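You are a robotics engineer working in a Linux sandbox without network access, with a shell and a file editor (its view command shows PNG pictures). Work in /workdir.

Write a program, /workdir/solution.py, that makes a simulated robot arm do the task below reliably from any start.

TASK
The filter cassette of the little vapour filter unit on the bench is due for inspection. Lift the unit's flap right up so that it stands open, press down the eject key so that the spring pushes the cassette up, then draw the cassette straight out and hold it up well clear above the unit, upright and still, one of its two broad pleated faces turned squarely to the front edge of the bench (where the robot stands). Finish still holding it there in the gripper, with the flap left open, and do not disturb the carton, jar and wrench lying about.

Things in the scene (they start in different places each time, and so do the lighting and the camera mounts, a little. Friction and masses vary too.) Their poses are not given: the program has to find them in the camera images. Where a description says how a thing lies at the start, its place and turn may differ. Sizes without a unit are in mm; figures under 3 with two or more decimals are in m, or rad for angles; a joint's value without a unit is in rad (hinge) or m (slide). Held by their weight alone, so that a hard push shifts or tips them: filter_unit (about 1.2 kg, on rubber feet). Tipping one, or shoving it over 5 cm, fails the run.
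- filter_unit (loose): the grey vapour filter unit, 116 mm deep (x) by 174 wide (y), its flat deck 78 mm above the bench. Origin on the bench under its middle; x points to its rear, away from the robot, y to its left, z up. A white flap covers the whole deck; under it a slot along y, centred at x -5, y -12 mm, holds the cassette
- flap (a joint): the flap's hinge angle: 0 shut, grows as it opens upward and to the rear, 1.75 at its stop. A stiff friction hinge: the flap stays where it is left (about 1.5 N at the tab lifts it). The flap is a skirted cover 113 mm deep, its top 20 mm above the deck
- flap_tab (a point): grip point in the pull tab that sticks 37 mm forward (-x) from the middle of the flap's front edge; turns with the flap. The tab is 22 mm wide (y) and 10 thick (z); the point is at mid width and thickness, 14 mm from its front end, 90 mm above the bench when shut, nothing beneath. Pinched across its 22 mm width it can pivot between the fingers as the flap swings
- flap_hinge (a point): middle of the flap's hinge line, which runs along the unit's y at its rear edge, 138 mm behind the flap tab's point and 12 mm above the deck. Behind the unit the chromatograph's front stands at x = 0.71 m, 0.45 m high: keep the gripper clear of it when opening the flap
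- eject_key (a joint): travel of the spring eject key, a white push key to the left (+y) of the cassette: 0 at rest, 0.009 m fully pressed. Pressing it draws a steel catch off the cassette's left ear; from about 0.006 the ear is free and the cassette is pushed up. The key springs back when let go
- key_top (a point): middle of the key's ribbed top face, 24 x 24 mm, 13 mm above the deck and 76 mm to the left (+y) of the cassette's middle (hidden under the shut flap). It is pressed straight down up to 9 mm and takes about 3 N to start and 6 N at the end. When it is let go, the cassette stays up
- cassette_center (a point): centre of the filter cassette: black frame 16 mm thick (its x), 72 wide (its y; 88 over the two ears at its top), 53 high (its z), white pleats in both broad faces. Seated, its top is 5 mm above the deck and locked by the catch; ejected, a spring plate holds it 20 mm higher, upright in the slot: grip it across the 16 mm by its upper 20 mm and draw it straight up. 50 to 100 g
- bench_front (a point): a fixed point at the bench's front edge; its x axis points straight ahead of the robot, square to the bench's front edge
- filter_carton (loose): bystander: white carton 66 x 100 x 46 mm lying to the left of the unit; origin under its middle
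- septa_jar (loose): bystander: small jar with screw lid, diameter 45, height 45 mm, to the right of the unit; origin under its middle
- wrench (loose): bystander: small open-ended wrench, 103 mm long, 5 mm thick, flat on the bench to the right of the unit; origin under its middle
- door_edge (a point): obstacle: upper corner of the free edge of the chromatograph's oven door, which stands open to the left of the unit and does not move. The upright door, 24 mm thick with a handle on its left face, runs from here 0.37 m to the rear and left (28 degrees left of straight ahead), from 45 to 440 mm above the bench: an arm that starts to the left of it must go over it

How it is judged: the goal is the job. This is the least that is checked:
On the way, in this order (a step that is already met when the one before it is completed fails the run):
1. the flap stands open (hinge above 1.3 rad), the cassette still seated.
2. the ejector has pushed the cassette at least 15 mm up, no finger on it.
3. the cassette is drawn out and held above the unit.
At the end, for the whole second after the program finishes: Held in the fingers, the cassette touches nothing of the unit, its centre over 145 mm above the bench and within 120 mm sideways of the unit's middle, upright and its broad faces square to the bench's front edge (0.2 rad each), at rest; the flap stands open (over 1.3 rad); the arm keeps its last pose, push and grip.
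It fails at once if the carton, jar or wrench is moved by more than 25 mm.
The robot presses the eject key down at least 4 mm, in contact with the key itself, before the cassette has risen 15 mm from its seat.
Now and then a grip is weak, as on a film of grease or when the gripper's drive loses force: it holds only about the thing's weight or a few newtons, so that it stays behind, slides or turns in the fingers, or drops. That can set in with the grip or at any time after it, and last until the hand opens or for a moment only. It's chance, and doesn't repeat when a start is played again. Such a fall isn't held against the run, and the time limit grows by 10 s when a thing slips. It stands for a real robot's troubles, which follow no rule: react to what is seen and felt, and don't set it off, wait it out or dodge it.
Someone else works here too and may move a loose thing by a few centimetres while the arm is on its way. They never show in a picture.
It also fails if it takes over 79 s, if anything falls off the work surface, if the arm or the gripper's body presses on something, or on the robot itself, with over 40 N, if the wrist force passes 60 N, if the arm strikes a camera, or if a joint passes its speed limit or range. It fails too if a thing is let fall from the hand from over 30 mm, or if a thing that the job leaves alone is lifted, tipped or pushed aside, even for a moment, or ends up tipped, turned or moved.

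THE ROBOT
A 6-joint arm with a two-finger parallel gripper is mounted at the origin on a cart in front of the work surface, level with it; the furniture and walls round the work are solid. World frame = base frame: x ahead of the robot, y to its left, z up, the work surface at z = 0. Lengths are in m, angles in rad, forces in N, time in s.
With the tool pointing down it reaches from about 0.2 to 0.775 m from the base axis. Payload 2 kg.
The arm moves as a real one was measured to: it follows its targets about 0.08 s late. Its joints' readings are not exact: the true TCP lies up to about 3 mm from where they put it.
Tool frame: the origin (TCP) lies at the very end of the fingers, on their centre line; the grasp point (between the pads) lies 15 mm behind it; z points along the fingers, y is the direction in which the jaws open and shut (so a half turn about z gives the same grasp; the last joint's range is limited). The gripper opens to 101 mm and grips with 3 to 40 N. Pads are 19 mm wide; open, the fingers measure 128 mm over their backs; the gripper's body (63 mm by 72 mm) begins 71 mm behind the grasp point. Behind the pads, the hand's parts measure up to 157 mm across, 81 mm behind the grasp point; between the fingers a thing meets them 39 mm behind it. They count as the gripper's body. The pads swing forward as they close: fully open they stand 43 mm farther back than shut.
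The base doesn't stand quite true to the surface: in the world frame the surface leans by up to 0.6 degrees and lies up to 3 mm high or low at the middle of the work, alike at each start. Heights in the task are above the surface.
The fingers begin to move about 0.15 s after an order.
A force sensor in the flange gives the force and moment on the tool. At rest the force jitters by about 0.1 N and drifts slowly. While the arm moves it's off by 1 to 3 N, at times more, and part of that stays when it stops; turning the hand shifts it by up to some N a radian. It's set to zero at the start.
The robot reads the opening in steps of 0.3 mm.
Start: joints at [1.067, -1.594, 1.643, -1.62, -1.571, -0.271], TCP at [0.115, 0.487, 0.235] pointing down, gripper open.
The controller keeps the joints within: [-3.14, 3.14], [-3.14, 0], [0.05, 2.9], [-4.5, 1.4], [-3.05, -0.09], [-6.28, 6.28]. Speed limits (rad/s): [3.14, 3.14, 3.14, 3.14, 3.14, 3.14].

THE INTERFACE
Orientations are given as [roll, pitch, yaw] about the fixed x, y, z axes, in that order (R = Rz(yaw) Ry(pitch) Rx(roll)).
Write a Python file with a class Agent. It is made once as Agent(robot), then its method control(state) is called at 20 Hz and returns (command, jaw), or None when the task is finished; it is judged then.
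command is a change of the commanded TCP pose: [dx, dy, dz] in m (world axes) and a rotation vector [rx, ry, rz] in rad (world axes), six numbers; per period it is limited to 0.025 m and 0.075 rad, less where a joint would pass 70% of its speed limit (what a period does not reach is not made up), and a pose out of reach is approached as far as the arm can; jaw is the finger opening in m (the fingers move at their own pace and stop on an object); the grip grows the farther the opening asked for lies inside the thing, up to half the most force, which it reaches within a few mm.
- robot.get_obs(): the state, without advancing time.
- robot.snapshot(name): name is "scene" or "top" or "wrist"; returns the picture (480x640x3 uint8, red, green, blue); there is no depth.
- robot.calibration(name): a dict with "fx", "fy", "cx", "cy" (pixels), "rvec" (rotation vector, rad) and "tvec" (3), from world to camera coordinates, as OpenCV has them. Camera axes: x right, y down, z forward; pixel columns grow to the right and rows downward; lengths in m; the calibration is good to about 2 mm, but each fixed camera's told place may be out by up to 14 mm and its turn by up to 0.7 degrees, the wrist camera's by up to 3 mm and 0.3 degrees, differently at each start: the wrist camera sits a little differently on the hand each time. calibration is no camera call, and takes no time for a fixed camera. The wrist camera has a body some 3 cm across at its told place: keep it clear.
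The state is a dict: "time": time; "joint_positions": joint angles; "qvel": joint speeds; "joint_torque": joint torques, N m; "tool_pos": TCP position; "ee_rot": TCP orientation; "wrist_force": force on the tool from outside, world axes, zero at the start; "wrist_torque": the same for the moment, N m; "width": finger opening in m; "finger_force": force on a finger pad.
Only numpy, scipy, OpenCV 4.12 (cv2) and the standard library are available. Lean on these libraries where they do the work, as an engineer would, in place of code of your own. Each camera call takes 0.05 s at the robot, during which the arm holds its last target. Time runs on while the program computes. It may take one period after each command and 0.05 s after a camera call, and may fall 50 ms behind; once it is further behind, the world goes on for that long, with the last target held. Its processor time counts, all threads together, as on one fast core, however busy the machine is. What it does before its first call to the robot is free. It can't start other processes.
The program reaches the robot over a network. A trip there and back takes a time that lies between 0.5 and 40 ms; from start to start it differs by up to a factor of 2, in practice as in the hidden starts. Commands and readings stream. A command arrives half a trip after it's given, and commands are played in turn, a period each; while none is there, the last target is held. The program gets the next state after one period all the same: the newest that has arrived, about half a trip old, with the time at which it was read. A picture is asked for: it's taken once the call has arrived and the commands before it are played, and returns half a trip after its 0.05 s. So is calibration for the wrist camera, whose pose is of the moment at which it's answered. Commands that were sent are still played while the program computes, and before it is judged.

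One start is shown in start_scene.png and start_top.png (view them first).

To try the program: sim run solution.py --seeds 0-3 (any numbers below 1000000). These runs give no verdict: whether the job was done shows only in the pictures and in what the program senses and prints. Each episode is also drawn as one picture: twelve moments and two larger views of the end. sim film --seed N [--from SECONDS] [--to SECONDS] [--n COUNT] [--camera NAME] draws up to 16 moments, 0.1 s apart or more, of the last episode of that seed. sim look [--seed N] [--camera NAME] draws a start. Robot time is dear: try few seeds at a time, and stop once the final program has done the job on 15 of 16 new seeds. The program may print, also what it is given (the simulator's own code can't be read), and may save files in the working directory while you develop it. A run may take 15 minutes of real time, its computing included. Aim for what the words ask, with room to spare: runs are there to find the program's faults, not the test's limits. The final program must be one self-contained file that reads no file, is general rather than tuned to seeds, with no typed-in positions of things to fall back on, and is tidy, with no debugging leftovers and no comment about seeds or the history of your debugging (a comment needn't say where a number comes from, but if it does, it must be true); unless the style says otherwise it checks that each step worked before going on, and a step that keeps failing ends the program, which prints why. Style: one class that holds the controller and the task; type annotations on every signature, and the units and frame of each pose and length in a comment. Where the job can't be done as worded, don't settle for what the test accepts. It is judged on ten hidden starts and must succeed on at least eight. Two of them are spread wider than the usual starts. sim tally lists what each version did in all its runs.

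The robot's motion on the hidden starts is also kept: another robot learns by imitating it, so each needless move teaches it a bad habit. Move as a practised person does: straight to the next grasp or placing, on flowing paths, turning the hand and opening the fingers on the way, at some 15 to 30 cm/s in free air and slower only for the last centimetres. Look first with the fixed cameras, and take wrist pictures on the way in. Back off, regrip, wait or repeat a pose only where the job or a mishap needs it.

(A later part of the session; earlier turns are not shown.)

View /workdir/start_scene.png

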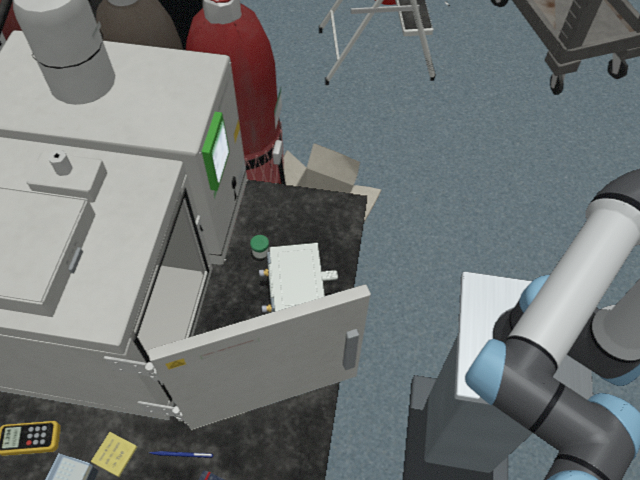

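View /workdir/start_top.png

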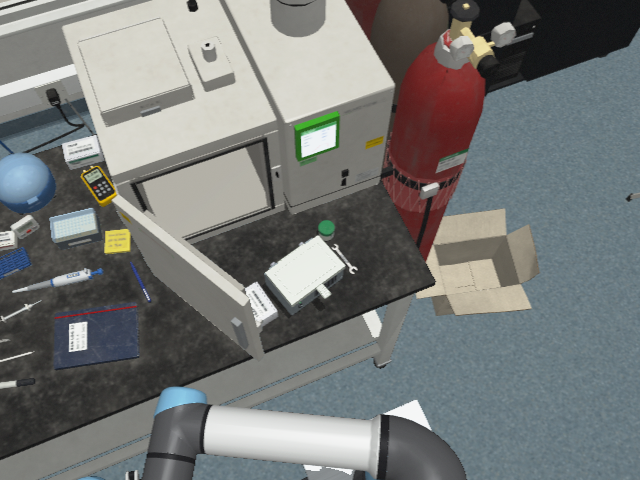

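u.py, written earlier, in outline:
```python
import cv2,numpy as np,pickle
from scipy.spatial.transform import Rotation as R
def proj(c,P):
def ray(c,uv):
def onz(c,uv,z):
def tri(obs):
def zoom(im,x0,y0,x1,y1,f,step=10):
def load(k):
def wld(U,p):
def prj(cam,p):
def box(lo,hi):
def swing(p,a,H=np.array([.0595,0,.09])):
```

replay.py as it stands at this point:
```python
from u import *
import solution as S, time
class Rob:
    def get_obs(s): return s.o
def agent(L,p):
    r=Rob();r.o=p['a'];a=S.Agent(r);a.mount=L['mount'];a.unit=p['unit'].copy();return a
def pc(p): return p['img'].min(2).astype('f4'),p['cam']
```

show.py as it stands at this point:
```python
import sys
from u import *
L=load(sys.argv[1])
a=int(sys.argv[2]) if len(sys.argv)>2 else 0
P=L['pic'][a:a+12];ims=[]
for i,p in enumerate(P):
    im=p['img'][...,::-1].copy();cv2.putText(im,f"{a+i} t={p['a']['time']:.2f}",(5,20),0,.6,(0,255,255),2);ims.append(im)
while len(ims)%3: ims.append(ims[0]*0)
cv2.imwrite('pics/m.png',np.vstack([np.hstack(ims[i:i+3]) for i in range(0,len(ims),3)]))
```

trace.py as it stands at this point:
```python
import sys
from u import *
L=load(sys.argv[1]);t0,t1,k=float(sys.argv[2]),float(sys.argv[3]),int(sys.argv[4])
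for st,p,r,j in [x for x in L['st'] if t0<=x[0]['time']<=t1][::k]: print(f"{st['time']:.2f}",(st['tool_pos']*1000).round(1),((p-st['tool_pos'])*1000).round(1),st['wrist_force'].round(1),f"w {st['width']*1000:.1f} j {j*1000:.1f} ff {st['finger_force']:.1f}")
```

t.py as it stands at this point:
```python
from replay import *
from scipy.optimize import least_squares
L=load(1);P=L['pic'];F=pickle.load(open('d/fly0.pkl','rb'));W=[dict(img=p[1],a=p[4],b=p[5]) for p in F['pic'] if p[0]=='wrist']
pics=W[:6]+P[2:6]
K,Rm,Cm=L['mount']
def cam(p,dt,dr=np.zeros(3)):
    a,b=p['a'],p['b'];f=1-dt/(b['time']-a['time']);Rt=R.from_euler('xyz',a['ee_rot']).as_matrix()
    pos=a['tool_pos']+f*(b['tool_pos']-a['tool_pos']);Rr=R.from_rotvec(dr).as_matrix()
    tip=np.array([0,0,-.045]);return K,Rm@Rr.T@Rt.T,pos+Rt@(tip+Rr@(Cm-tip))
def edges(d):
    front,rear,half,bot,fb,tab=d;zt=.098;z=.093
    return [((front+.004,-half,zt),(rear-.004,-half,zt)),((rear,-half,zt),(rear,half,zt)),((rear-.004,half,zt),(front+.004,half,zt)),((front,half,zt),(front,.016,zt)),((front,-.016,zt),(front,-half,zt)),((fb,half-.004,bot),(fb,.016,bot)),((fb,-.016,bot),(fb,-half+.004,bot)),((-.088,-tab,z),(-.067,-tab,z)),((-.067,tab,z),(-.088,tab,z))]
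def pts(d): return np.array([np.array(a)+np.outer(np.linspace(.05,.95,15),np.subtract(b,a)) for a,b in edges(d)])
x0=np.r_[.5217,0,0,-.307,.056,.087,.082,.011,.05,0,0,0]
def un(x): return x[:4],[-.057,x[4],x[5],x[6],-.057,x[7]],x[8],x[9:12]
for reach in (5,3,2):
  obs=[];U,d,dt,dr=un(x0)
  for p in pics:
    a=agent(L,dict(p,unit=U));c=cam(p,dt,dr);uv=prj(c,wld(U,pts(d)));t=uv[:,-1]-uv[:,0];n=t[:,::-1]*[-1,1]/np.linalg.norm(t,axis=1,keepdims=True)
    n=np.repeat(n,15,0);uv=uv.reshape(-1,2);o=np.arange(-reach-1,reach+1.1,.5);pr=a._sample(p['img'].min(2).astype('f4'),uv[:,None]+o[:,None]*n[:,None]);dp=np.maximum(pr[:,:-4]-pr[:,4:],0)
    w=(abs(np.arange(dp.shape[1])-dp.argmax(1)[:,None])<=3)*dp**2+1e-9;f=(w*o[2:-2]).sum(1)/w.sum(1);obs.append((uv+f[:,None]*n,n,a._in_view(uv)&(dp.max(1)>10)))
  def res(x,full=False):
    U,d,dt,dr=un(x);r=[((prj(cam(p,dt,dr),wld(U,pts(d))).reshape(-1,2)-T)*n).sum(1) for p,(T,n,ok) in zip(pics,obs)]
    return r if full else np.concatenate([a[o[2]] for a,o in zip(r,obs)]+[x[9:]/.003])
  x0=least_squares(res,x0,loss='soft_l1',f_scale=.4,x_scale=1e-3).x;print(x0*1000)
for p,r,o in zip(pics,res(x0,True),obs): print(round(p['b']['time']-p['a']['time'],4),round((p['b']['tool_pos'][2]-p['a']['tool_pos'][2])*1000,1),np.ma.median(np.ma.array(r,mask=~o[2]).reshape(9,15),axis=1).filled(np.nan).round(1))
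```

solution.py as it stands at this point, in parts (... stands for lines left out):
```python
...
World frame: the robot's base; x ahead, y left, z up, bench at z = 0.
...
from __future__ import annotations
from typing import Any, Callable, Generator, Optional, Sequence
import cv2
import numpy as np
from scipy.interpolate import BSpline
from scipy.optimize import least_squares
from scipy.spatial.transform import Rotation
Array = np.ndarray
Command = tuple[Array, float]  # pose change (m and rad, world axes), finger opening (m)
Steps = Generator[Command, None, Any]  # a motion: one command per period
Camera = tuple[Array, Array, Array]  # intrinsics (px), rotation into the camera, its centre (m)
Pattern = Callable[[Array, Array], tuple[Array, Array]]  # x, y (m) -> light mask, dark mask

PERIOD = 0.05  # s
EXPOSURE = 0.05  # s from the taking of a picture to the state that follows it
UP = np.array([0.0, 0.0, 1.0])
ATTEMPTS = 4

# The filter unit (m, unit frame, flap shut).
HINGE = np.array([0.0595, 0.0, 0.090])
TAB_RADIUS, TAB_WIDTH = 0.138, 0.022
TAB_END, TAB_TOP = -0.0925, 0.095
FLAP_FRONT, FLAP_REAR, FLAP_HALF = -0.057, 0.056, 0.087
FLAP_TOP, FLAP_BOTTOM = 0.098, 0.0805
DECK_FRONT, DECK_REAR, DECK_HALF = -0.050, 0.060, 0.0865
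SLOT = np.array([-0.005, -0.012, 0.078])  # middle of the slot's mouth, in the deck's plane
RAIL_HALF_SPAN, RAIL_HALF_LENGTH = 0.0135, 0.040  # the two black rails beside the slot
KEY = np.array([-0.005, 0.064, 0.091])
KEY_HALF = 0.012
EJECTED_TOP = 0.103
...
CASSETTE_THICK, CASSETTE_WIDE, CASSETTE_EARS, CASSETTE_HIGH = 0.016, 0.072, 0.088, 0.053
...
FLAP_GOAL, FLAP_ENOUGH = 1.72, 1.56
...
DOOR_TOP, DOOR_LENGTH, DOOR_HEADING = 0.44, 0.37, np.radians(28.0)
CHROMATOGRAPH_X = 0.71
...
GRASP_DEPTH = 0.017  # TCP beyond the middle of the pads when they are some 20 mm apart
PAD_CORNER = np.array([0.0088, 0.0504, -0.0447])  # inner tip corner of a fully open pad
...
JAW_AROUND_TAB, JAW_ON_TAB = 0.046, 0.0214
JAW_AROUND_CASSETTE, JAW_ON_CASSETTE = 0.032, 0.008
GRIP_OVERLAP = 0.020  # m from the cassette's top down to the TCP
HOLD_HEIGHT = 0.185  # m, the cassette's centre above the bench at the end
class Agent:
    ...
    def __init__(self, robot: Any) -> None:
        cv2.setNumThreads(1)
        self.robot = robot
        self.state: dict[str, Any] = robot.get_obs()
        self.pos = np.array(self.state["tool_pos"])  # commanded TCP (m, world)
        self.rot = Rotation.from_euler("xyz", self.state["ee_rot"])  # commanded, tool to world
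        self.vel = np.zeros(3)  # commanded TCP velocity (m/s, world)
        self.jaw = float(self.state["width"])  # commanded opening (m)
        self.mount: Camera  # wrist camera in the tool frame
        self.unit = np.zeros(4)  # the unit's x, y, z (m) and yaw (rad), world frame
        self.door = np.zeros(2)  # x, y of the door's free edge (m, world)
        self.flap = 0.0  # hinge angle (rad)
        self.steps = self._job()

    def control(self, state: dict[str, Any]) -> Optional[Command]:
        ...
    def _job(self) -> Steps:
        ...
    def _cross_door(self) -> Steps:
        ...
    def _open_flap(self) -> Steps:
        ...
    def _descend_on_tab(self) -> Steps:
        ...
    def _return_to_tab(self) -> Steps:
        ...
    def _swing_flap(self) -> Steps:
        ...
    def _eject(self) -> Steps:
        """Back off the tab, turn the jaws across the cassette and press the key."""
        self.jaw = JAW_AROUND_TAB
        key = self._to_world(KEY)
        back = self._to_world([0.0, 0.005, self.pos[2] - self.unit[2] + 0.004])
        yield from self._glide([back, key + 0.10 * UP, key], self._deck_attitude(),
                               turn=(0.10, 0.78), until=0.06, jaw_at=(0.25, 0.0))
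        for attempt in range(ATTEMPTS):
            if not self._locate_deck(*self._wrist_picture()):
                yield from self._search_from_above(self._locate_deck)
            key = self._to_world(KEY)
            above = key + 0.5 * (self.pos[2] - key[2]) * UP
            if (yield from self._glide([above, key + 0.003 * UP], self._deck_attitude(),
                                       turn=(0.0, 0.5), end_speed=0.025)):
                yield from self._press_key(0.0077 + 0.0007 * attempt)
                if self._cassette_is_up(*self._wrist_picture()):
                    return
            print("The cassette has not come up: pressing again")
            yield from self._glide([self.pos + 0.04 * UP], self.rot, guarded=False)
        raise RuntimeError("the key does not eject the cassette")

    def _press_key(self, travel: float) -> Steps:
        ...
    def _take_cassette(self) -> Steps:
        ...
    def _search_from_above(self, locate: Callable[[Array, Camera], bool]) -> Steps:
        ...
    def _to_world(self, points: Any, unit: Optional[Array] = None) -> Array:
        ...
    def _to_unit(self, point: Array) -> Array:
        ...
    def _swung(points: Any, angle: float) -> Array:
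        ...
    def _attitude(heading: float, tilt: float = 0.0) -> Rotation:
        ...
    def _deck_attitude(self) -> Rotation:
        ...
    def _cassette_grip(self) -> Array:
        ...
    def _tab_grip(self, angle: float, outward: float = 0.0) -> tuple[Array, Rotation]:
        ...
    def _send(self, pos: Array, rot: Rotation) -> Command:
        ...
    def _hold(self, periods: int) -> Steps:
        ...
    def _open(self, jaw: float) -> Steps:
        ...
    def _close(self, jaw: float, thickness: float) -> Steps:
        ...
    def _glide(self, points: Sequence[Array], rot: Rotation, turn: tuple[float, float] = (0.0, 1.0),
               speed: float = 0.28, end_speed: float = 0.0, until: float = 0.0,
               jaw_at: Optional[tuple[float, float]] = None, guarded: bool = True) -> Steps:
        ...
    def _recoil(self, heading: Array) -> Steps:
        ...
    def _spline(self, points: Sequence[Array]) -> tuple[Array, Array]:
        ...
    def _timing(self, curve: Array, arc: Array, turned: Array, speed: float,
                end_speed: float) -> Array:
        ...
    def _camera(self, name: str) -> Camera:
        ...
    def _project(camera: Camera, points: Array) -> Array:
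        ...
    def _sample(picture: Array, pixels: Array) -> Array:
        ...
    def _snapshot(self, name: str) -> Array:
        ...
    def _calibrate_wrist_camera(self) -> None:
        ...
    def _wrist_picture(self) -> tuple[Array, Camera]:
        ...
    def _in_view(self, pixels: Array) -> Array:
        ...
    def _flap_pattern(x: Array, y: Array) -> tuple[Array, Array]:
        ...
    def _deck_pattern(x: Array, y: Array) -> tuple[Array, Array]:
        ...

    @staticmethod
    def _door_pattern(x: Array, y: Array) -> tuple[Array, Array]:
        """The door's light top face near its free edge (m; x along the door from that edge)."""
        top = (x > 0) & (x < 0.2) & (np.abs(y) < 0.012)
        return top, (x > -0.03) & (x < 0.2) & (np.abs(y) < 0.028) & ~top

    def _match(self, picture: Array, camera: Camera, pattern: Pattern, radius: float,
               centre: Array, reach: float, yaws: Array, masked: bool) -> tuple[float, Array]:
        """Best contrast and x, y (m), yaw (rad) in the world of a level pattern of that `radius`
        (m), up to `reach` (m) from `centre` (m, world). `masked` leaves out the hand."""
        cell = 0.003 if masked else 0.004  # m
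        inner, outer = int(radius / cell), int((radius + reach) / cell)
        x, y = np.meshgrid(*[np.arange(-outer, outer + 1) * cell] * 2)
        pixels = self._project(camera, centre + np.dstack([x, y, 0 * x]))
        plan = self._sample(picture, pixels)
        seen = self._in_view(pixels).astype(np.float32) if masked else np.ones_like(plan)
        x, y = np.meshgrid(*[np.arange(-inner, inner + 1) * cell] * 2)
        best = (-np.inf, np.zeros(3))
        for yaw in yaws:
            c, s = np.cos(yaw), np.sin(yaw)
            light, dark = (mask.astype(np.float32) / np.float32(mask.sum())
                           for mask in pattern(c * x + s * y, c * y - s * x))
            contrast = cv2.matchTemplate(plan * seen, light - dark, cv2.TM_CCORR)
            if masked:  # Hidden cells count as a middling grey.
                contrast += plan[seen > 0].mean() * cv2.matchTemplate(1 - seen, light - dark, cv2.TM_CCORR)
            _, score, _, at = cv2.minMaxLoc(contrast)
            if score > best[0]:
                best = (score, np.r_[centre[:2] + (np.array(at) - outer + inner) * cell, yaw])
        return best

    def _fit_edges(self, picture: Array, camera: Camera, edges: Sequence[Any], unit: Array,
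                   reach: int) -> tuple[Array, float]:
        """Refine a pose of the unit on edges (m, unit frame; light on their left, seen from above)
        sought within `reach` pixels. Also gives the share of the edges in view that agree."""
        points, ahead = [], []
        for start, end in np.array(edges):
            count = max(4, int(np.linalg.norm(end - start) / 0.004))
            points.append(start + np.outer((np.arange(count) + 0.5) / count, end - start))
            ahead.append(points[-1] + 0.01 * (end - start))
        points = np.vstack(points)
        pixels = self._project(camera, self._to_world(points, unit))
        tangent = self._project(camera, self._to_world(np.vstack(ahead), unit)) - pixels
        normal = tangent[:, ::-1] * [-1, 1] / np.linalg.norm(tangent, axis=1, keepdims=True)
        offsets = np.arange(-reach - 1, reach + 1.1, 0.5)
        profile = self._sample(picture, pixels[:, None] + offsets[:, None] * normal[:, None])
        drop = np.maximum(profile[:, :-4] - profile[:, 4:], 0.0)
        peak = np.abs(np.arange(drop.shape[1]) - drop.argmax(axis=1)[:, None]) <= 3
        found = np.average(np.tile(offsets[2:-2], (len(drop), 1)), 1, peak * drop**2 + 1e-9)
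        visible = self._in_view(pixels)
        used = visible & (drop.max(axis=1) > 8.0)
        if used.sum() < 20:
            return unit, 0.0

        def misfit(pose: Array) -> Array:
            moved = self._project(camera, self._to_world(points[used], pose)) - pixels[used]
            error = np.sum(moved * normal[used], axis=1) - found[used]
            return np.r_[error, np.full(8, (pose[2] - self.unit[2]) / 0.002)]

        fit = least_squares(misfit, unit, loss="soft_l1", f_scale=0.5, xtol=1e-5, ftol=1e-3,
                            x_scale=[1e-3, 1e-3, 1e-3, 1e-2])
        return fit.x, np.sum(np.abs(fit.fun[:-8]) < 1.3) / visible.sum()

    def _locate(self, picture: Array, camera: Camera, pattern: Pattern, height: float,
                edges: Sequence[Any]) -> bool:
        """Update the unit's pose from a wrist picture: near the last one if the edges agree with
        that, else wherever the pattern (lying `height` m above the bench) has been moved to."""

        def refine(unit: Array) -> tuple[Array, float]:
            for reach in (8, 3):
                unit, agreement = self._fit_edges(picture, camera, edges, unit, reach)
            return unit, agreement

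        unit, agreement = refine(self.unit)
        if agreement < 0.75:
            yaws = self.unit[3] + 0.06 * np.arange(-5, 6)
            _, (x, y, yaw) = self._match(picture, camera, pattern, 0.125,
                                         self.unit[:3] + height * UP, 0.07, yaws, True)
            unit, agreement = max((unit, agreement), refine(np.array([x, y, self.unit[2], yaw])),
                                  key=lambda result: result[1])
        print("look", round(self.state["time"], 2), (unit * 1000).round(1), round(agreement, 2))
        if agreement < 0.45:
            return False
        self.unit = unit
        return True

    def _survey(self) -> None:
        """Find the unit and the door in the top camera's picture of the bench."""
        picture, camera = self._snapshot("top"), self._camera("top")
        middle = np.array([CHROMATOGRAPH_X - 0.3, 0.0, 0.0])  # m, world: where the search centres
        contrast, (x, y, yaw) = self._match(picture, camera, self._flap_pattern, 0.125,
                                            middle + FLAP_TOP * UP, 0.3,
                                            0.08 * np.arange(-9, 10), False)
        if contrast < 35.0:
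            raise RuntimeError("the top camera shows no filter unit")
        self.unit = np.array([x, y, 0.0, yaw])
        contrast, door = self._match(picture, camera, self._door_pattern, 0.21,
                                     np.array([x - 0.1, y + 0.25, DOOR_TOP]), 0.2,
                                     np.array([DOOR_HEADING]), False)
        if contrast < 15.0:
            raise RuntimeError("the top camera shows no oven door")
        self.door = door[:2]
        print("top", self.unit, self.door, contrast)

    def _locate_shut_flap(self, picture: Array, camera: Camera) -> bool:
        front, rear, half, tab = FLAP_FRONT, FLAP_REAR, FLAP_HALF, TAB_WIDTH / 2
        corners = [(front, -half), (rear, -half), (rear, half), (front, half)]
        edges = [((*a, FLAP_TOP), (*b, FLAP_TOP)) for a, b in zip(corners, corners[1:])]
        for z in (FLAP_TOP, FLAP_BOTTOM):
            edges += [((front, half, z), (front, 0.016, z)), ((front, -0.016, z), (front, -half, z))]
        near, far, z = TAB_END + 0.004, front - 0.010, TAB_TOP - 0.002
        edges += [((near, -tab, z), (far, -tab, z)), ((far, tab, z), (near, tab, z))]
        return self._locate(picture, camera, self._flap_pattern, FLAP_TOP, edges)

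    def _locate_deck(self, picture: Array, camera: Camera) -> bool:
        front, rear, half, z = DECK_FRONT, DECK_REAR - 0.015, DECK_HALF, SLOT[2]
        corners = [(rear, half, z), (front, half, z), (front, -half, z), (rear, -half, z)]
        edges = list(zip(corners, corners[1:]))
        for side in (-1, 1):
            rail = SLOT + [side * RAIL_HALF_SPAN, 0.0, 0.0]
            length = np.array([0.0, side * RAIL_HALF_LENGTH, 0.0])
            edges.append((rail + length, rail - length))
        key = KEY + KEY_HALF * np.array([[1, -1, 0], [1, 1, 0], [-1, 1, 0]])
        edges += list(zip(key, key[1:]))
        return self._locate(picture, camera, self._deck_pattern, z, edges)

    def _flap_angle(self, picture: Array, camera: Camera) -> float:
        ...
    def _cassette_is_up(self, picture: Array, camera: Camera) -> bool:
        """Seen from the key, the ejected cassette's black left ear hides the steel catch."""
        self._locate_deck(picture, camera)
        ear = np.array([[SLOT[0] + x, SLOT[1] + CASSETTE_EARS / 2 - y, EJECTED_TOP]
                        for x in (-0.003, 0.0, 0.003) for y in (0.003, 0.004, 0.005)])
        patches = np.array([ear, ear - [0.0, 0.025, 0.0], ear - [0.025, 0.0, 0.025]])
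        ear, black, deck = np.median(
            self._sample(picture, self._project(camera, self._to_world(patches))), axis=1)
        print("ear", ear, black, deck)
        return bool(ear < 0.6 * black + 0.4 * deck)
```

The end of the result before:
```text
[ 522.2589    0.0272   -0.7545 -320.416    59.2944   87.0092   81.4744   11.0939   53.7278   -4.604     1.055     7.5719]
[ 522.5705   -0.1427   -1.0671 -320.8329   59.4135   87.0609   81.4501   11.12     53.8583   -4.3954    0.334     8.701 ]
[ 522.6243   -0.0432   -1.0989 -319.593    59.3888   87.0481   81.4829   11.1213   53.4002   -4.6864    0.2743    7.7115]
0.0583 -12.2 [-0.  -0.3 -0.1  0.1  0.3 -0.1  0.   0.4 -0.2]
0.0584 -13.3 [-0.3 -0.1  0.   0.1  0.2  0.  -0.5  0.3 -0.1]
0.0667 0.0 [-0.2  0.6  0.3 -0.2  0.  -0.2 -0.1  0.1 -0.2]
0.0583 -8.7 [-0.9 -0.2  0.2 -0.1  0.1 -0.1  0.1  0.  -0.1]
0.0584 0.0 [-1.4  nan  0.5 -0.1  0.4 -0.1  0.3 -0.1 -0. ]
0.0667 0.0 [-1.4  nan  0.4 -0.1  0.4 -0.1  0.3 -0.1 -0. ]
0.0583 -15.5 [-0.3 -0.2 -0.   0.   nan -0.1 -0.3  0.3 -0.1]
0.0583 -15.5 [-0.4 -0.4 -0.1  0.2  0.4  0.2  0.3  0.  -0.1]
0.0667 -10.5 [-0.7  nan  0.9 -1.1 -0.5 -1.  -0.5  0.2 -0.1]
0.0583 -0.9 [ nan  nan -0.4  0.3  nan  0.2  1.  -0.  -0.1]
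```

```bash
cd /workdir; python3 - <<'E'
s=open('t.py').read()
s=s.replace("return K,Rm@Rr.T@Rt.T,pos+Rt@(tip+Rr@(Cm-tip))","return K,Rm@Rr.T@Rt.T,pos+Rt@(tip+Rr@(Cm-tip))\nprj0=prj\nX=np.zeros(2)\ndef prj(c,p):\n    q=(prj0(c,p)-K[:2,2])/K[0,0];return q*(1+X[0]+X[1]*(q**2).sum(-1,keepdims=True))*K[0,0]+K[:2,2]")
s=s.replace(".05,0,0,0]",".05,0,0,0,0,0]").replace("def un(x): return","def un(x):\n    X[:]=x[12:14]\n    return").replace("x[9:]/.003","x[9:12]/.001")
open('t2.py','w').write(s)
E
python3 t2.py
cat > t3.py <<'E'
from u import *
# straightness of the bench's front edge across a wrist picture
im=load(1)['pic'][5]['img'].min(2).astype('f4')
xs=np.arange(5,540,15);ys=[]
for x in xs:
    y0=int(207-(x)*(207-40)/560);c=im[max(y0-22,0):y0+14,x];g=c[:-2]-c[2:];k=g.argmax();w=np.maximum(g[max(k-1,0):k+2],0);ys.append(max(y0-22,0)+max(k-1,0)+(w*np.arange(len(w))).sum()/w.sum())
ys=np.array(ys);print((ys-np.polyval(np.polyfit(xs,ys,1),xs)).round(1))
E
python3 t3.py
```

```text
[ 522.3215    0.6672   -0.4152 -312.6697   59.5644   87.2039   81.485    11.1165   53.8775   -6.3765    0.0587    0.302    -4.7878   16.7518]
[ 522.737     0.574    -0.9524 -311.8501   59.52     87.1651   81.4506   11.1392   54.2129   -6.3437    0.1104    0.3189   -3.6373   23.0786]
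[ 522.7553    0.5862   -1.0026 -311.6202   59.4689   87.1415   81.4864   11.1414   53.7492   -6.3495    0.1621    0.3093   -3.5326   23.7231]
0.0583 -12.2 [-0.1 -0.1  0.   0.1  0.3  0.   0.1  0.4 -0.2]
0.0584 -13.3 [-0.4 -0.   0.   0.1  0.2 -0.  -0.5  0.3 -0. ]
0.0667 0.0 [-0.3  0.5  0.2 -0.3 -0.  -0.3 -0.2  0.1 -0.1]
0.0583 -8.7 [-0.9 -0.4  0.2 -0.1  0.1 -0.1  0.  -0.  -0. ]
0.0584 0.0 [-1.   nan  0.5 -0.1  0.4 -0.1  0.3 -0.2  0. ]
0.0667 0.0 [-1.   nan  0.5 -0.1  0.4 -0.   0.3 -0.2  0. ]
0.0583 -15.5 [-0.4 -0.2 -0.1 -0.   nan -0.1 -0.3  0.4 -0.1]
0.0583 -15.5 [-0.4 -0.6 -0.3  0.2  0.3  0.2  0.3  0.  -0.1]
0.0667 -10.5 [-0.   nan  0.8 -0.9 -0.5 -0.9 -0.5  0.2 -0.2]
0.0583 -0.9 [ nan  nan  0.1  0.3  nan  0.4  1.   0.  -0.2]
[-0.  -0.1  0.2 -0.1 -0.  -0.1  0.2  0.4  0.2  0.1 -0.1 -0.5 -0.1 -0.  -0.   0.  -0.1 -0.   0.  -0.  -0.1 -0.   0.1  0.  -0.1  0.   0.1  0.1 -0.1  0.1 -0.   0.  -0.   0.1 -0.1  0.1]
```

```bash
cd /workdir; python3 - <<'E'
s=open('solution.py').read()
def rep(a,b):
    global s
    assert s.count(a)==1,(s.count(a),a);s=s.replace(a,b)
rep("EXPOSURE = 0.05 ","EXPOSURE = 0.054 ")
rep("0.098, 0.0805","0.098, 0.0815")
rep('''        corners = [(front, -half), (rear, -half), (rear, half), (front, half)]
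        edges = [((*a, FLAP_TOP), (*b, FLAP_TOP)) for a, b in zip(corners, corners[1:])]
''','''        outline = [((front, -half), (rear, -half)), ((rear, half), (front, half)),
                   ((HINGE[0], -0.04), (HINGE[0], 0.04))]  # the sides and the hinge's knuckle
        edges = [((*a, FLAP_TOP), (*b, FLAP_TOP)) for a, b in outline]
''')
a=s.index("    def _match(");b=s.index("    def _fit_edges(")
s=s[:a]+'''    def _match(self, picture: Array, camera: Camera, pattern: Pattern, radius: float,
               centre: Array, reach: float, yaws: Array, masked: bool = False) -> Array:
        """Seek a level pattern of that `radius` (m) up to `reach` (m) from `centre` (m, world).

        One row per yaw, the best first: contrast, x, y (m), yaw (rad), in the world frame.
        With `masked`, what the hand covers in a wrist picture counts as a middling grey.
        """
        cell = 0.003 if masked else 0.004  # m
        inner, outer = int(radius / cell), int((radius + reach) / cell)
        x, y = np.meshgrid(*[np.arange(-outer, outer + 1) * cell] * 2)
        pixels = self._project(camera, centre + np.dstack([x, y, 0 * x]))
        plan = self._sample(picture, pixels)
        if masked:
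            plan[~self._in_view(pixels)] = np.mean(np.percentile(plan, [25, 90]))
        x, y = np.meshgrid(*[np.arange(-inner, inner + 1) * cell] * 2)
        rows = []
        for yaw in yaws:
            c, s = np.cos(yaw), np.sin(yaw)
            light, dark = pattern(c * x + s * y, c * y - s * x)
            template = (light / light.sum() - dark / dark.sum()).astype(np.float32)
            _, contrast, _, at = cv2.minMaxLoc(cv2.matchTemplate(plan, template, cv2.TM_CCORR))
            rows.append([contrast, *(centre[:2] + (np.array(at) - outer + inner) * cell), yaw])
        return np.array(sorted(rows, reverse=True))

'''+s[b:]
a=s.index("        if agreement < 0.75:");b=s.index('        print("look"')
s=s[:a]+'''        if agreement < 0.75:
            matches = self._match(picture, camera, pattern, 0.125, self.unit[:3] + height * UP,
                                  0.07, self.unit[3] + 0.06 * np.arange(-5, 6), masked=True)
            for _, x, y, yaw in matches[:4]:
                other, rating = refine(np.array([x, y, self.unit[2], yaw]))
                if rating > agreement:
                    unit, agreement = other, rating
                if agreement >= 0.75:
                    break
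'''+s[b:]
rep("if agreement < 0.45:","if agreement < 0.55:")
rep('''        contrast, (x, y, yaw) = self._match(picture, camera, self._flap_pattern, 0.125,
                                            middle + FLAP_TOP * UP, 0.3,
                                            0.08 * np.arange(-9, 10), False)
''','''        contrast, x, y, yaw = self._match(picture, camera, self._flap_pattern, 0.125,
                                          middle + FLAP_TOP * UP, 0.3, 0.08 * np.arange(-9, 10))[0]
''')
rep('''        contrast, door = self._match(picture, camera, self._door_pattern, 0.21,
                                     np.array([x - 0.1, y + 0.25, DOOR_TOP]), 0.2,
                                     np.array([DOOR_HEADING]), False)
''','''        contrast, x, y, _ = self._match(picture, camera, self._door_pattern, 0.21,
                                        middle + DOOR_TOP * UP, 0.3, np.array([DOOR_HEADING]))[0]
''')
rep("self.door = door[:2]","self.door = np.array([x, y])")
rep('''        for side in (-1, 1):
            rail = SLOT + [side * RAIL_HALF_SPAN, 0.0, 0.0]
            length = np.array([0.0, side * RAIL_HALF_LENGTH, 0.0])
            edges.append((rail + length, rail - length))
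''','''        span, length = np.diag([RAIL_HALF_SPAN, RAIL_HALF_LENGTH, 0.0])[:2]
        edges.append((SLOT - span - length, SLOT - span + length))
        if not self.ejected:  # The ejected cassette hides the rear rail.
            edges.append((SLOT + span + length, SLOT + span - length))
''')
rep("        self.steps = self._job()","        self.ejected = False\n        self.steps = self._job()")
rep('''                if self._cassette_is_up(*self._wrist_picture()):
''','''                self.ejected = self._cassette_is_up(*self._wrist_picture())
                if self.ejected:
''')
rep("        self._locate_deck(picture, camera)\n        ear =","        ear =")
open('solution.py','w').write(s)
E
cat > t.py <<'E'
from replay import *
L=load(1);P=L['pic']
def T(f,*a):
    t=time.process_time();r=f(*a);print('   ',r,round(time.process_time()-t,3))
U=None
for i in (2,3,4,5):
    a=agent(L,P[i])
    if U is not None:a.unit=U
    T(a._locate_shut_flap,*pc(P[i]));U=a.unit.copy()
    a.unit+=[.03,-.03,0,.15];T(a._locate_shut_flap,*pc(P[i]))
regs,c=pickle.load(open('d/regs.pkl','rb'))
class R2:
    def get_obs(s): return P[0]['a']
    def calibration(s,n): return c
    def snapshot(s,n): return s.im
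r=R2();a=S.Agent(r);o=[]
import io,contextlib
for im in regs:
    r.im=im
    with contextlib.redirect_stdout(io.StringIO()): a._survey()
    o.append(np.r_[a.unit,a.door])
print(np.sort(o,0)[[0,1,2,40,-3,-2,-1]])
E
python3 t.py; cat solution.py wrap.py > dev.py; sim run dev.py --seeds 1-2
```

```text
look 3.22 [ 521.6   -1.1   -0.5 -314.4] 0.89
    True 0.013
look 3.22 [ 521.7   -1.2   -0.7 -314.4] 0.89
    True 0.03
look 3.67 [ 522.1   -0.6   -1.1 -311.8] 0.88
    True 0.007
look 3.67 [ 522.3   -0.6   -1.3 -311.1] 0.9
    True 0.028
look 4.13 [ 522.1    0.1   -1.7 -306.8] 0.88
    True 0.009
look 4.13 [ 517.2   -1.3   -1.3 -361.6] 0.44
    False 0.042
look 4.8 [ 523.8    0.8   -1.6 -303.3] 0.94
    True 0.007
look 4.8 [ 502.5    6.2    0.9 -342.1] 0.25
    False 0.043
[[ 0.478 -0.192  0.    -0.32   0.322  0.12 ]
 [ 0.494 -0.192  0.    -0.32   0.338  0.132]
 [ 0.498 -0.188  0.    -0.32   0.346  0.132]
 [ 0.558 -0.112  0.     0.     0.386  0.16 ]
 [ 0.598  0.024  0.     0.32   0.394  0.168]
 [ 0.606  0.024  0.     0.32   0.398  0.168]
 [ 0.606  0.024  0.     0.32   0.398  0.172]]
seed 1: ran (15.28 s)
  peaks (forces smoothed over 0.04 s; joint_speed as a share of its limit): {'wrist_N': 5.62, 'joint_speed': 0.54}
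  printed:
    log 2
    top [0.538 0.004 0.    0.32 ] [0.338 0.16 ] 79.385986328125
    mount [0.8 2.2 0.5] [-0.  -0.4  0.   0.4]
    look 3.37 [553.3 -18.1  -2.1 283.7] 0.99
    look 3.93 [ 5.536e+02 -1.770e+01 -3.000e-01  2.862e+02] 0.99
    look 4.24 [ 5.533e+02 -1.730e+01  2.000e-01  2.882e+02] 0.95
    give [-0.00014496  0.00120912]
    flap 1.6600000000000001 [24.3  8.9]
    look 9.17 [ 5.493e+02 -1.760e+01  4.000e-01  2.804e+02] 0.94
    key 0.8530298466704889 True
    ear 67.00879 81.86328 174.0
    look 11.33 [ 5.495e+02 -1.770e+01 -2.000e-01  2.863e+02] 0.99
    Done at 13.9 s
seed 2: ran (15.64 s)
  peaks (forces smoothed over 0.04 s; joint_speed as a share of its limit): {'wrist_N': 5.76, 'joint_speed': 0.43}
  printed:
    log 3
    top [ 0.586 -0.132  0.    -0.24 ] [0.394 0.164] 84.14253234863281
    mount [ 2.  -0.1 -0.6] [ 0.   0.1 -0.  -0.1]
    look 3.72 [ 570.9 -135.4   -1.6 -267.7] 0.98
    look 4.23 [ 5.712e+02 -1.360e+02  4.000e-01 -2.669e+02] 0.96
    look 4.54 [ 571.4 -136.     0.7 -264.3] 0.99
    give [0.00016529 0.00124843]
    flap 1.68 [29.5 10.9]
    look 9.52 [ 568.2 -134.7    0.7 -259.9] 0.93
    key 0.9339969542299098 True
    ear 30.953125 33.868164 206.0
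    look 11.69 [ 567.9 -134.8    0.8 -268.9] 0.99
    Done at 14.2 s
seed 1 drawn, picture: /workdir/pics/film_8_1.png
seed 2 drawn, picture: /workdir/pics/film_8_2.png
2 run
```

```bash
cd /workdir; python3 show.py 2 2; python3 trace.py 2 8.5 20 2
```

View /workdir/pics/m.png

View /workdir/pics/film_8_2.png

```text
8.52 [555.4   2.5 208.1] [-11.5   7.7  -3.5] [-3.9  6.9  0.4] w 23.0 j 0.0 ff 0.0
8.62 [546.7   7.8 205.7] [-7.1 11.2 -5.4] [-3.7  7.2 -0.7] w 10.2 j 0.0 ff 0.0
8.72 [541.1  16.  201.9] [-4.3 10.2 -9.1] [-4.6  6.6 -0.1] w 0.3 j 0.0 ff 0.0
8.82 [537.9  23.8 195.5] [ -3.    7.4 -12.1] [-4.5  5.7  0.7] w -0.0 j 0.0 ff 0.0
8.92 [535.6  29.5 186.6] [ -2.1   5.1 -13.4] [-6.5  6.9 -0.1] w -0.0 j 0.0 ff 0.0
9.02 [534.   33.5 176.7] [ -1.5   3.7 -13.9] [-5.8  4.9 -0.4] w -0.0 j 0.0 ff 0.0
9.12 [532.9  36.3 166.2] [ -1.3   3.1 -17.1] [-5.9  5.4  1.1] w -0.0 j 0.0 ff 0.0
9.28 [531.4  39.5 149.7] [ -1.7   2.  -16.6] [-6.2  5.6  0.7] w -0.0 j 0.0 ff 0.0
9.38 [530.7  40.9 138.3] [ -3.1   1.3 -17.7] [-6.3  4.   0.2] w -0.0 j 0.0 ff 0.0
9.47 [528.2  42.  124.6] [ -1.1   0.3 -13.4] [-6.3  5.  -0.2] w -0.0 j 0.0 ff 0.0
9.57 [527.2  42.4 114.2] [ -0.3   0.1 -10. ] [-5.7  6.   1. ] w -0.0 j 0.0 ff 0.0
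9.68 [526.8  42.4 106.5] [-0.1  0.  -7.4] [-5.3  5.2 -0.2] w -0.0 j 0.0 ff 0.0
9.78 [526.7  42.5 100.8] [ 0.  -0.  -5.5] [-6.7  4.8  0.8] w -0.0 j 0.0 ff 0.0
9.88 [526.7  42.5  96.6] [ 0.  -0.  -3.2] [-6.1  5.1  0.2] w -0.0 j 0.0 ff 0.0
9.97 [526.7  42.5  94. ] [ 0.  -0.  -2.9] [-6.2  5.  -0.1] w -0.0 j 0.0 ff 0.0
10.07 [526.8  42.5  91.9] [-0.  0. -3.] [-6.3  5.1  3.6] w 0.0 j 0.0 ff 1.4
10.18 [526.8  42.5  89.8] [-0.   0.  -3.1] [-7.   5.4  4.7] w 0.0 j 0.0 ff 1.9
10.28 [526.8  42.4  87.7] [-0.1  0.  -3.1] [-7.6  4.7  4.9] w 0.0 j 0.0 ff 2.3
10.38 [526.8  42.4  85.6] [-0.1  0.  -1. ] [-7.5  5.1  5.3] w 0.0 j 0.0 ff 2.5
10.47 [526.8  42.4  84.9] [-0.1  0.  -0.3] [-7.7  5.3  5.7] w 0.0 j 0.0 ff 2.6
10.57 [526.8  42.4  84.8] [-0.1  0.   0.6] [-8.   5.3  5.9] w 0.0 j 32.0 ff 2.6
10.73 [526.8  42.4  85.3] [ 0.1 -0.3  7.1] [-7.3  5.1  4.9] w 0.0 j 32.0 ff 2.5
10.83 [526.9  42.3  90.1] [ 0.7 -2.7 16. ] [-4.9  6.8  2.1] w 4.0 j 32.0 ff 1.5
10.93 [527.1  40.6 101.2] [ 2.9 -9.6 19.4] [-6.   6.  -0.3] w 16.8 j 32.0 ff 0.0
11.03 [529.3  34.1 116.1] [  4.9 -17.4  11.9] [-6.8  5.7  1.4] w 29.3 j 32.0 ff 0.0
11.13 [533.   21.7 125.9] [  7.  -25.3   2. ] [-6.5  6.5  0.5] w 32.1 j 32.0 ff 0.0
11.23 [538.4   3.4 128.5] [  5.8 -21.7  -7.8] [-6.   5.7  1.5] w 32.1 j 32.0 ff 0.0
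11.33 [543.2 -13.6 123.5] [  3.5 -12.9 -12.9] [-5.8  5.6  1.2] w 32.1 j 32.0 ff 0.0
11.50 [546.2 -24.7 113. ] [  1.6  -5.  -10.6] [-6.1  5.2  0.7] w 32.1 j 32.0 ff 0.0
11.60 [547.5 -28.9 105.3] [  0.5  -1.5 -10.5] [-6.7  5.   0.2] w 32.1 j 32.0 ff 0.0
11.70 [547.9 -30.2  97.3] [ 0.2 -0.4 -8.2] [-6.4  4.9 -0.5] w 32.1 j 32.0 ff 0.0
11.80 [548.  -30.5  90.9] [ 0.1 -0.1 -6. ] [-6.1  5.   0.2] w 32.1 j 32.0 ff 0.0
11.90 [548.  -30.6  86.2] [ 0.1 -0.  -3.4] [-5.9  5.3  0.8] w 32.1 j 32.0 ff 0.0
12.00 [548.  -30.6  83.3] [ 0.1 -0.  -0.4] [-5.5  4.4 -0.3] w 32.1 j 8.0 ff 0.0
12.10 [548.  -30.6  82.8] [ 0. -0.  0.] [-5.8  4.9  0.3] w 32.1 j 8.0 ff 0.0
12.20 [548.1 -30.6  82.8] [0. 0. 0.] [-5.7  4.9  0.1] w 21.6 j 8.0 ff 0.0
12.30 [548.1 -30.6  82.9] [-0.   0.   0.8] [-6.3  5.1  2. ] w 15.3 j 8.0 ff 20.2
12.46 [548.  -30.6  83.3] [ 0.1 -0.   7.4] [-6.   4.8 -0.6] w 15.3 j 8.0 ff 20.0
12.56 [547.8 -30.5  87.9] [ 0.3 -0.1 12.8] [-5.5  4.9 -1.3] w 15.3 j 8.0 ff 20.0
12.66 [548.  -30.6  97.2] [ 0.1 -0.  13.5] [-6.2  4.9 -0.5] w 15.3 j 8.0 ff 20.0
12.76 [548.  -30.6 107.2] [ 0.  -0.  13.5] [-6.9  4.8 -0.1] w 15.3 j 8.0 ff 20.0
12.86 [548.  -30.6 117.2] [ 0.  -0.  14.3] [-6.1  5.2 -1.3] w 15.3 j 8.0 ff 20.0
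13.02 [547.8 -30.5 128.4] [ 0.2 -0.1 18. ] [-6.5  4.4 -2.4] w 15.3 j 8.0 ff 20.0
13.12 [547.9 -30.6 141.2] [ 0.2 -0.  19.2] [-5.9  6.2 -0.8] w 15.3 j 8.0 ff 19.9
13.22 [548.1 -30.6 155.8] [-0.   0.  15.3] [-4.3  5.   0.2] w 15.3 j 8.0 ff 19.9
13.32 [548.2 -30.6 167.6] [-0.1  0.  11.3] [-4.8  6.7 -0.7] w 15.3 j 8.0 ff 19.9
13.42 [548.1 -30.6 176.3] [-0.1  0.   8.4] [-5.7  5.5 -1.2] w 15.3 j 8.0 ff 19.9
13.52 [548.1 -30.6 182.8] [-0.   0.   6.2] [-5.4  6.  -1.1] w 15.3 j 8.0 ff 19.9
13.62 [548.1 -30.6 187.6] [-0.  -0.   3.8] [-5.8  5.8 -1.4] w 15.3 j 8.0 ff 19.9
13.72 [548.1 -30.6 190.7] [-0.   0.   0.6] [-5.8  6.1 -1.2] w 15.3 j 8.0 ff 19.9
13.82 [548.1 -30.6 191.3] [-0. -0.  0.] [-5.   6.3 -1.7] w 15.3 j 8.0 ff 19.9
```

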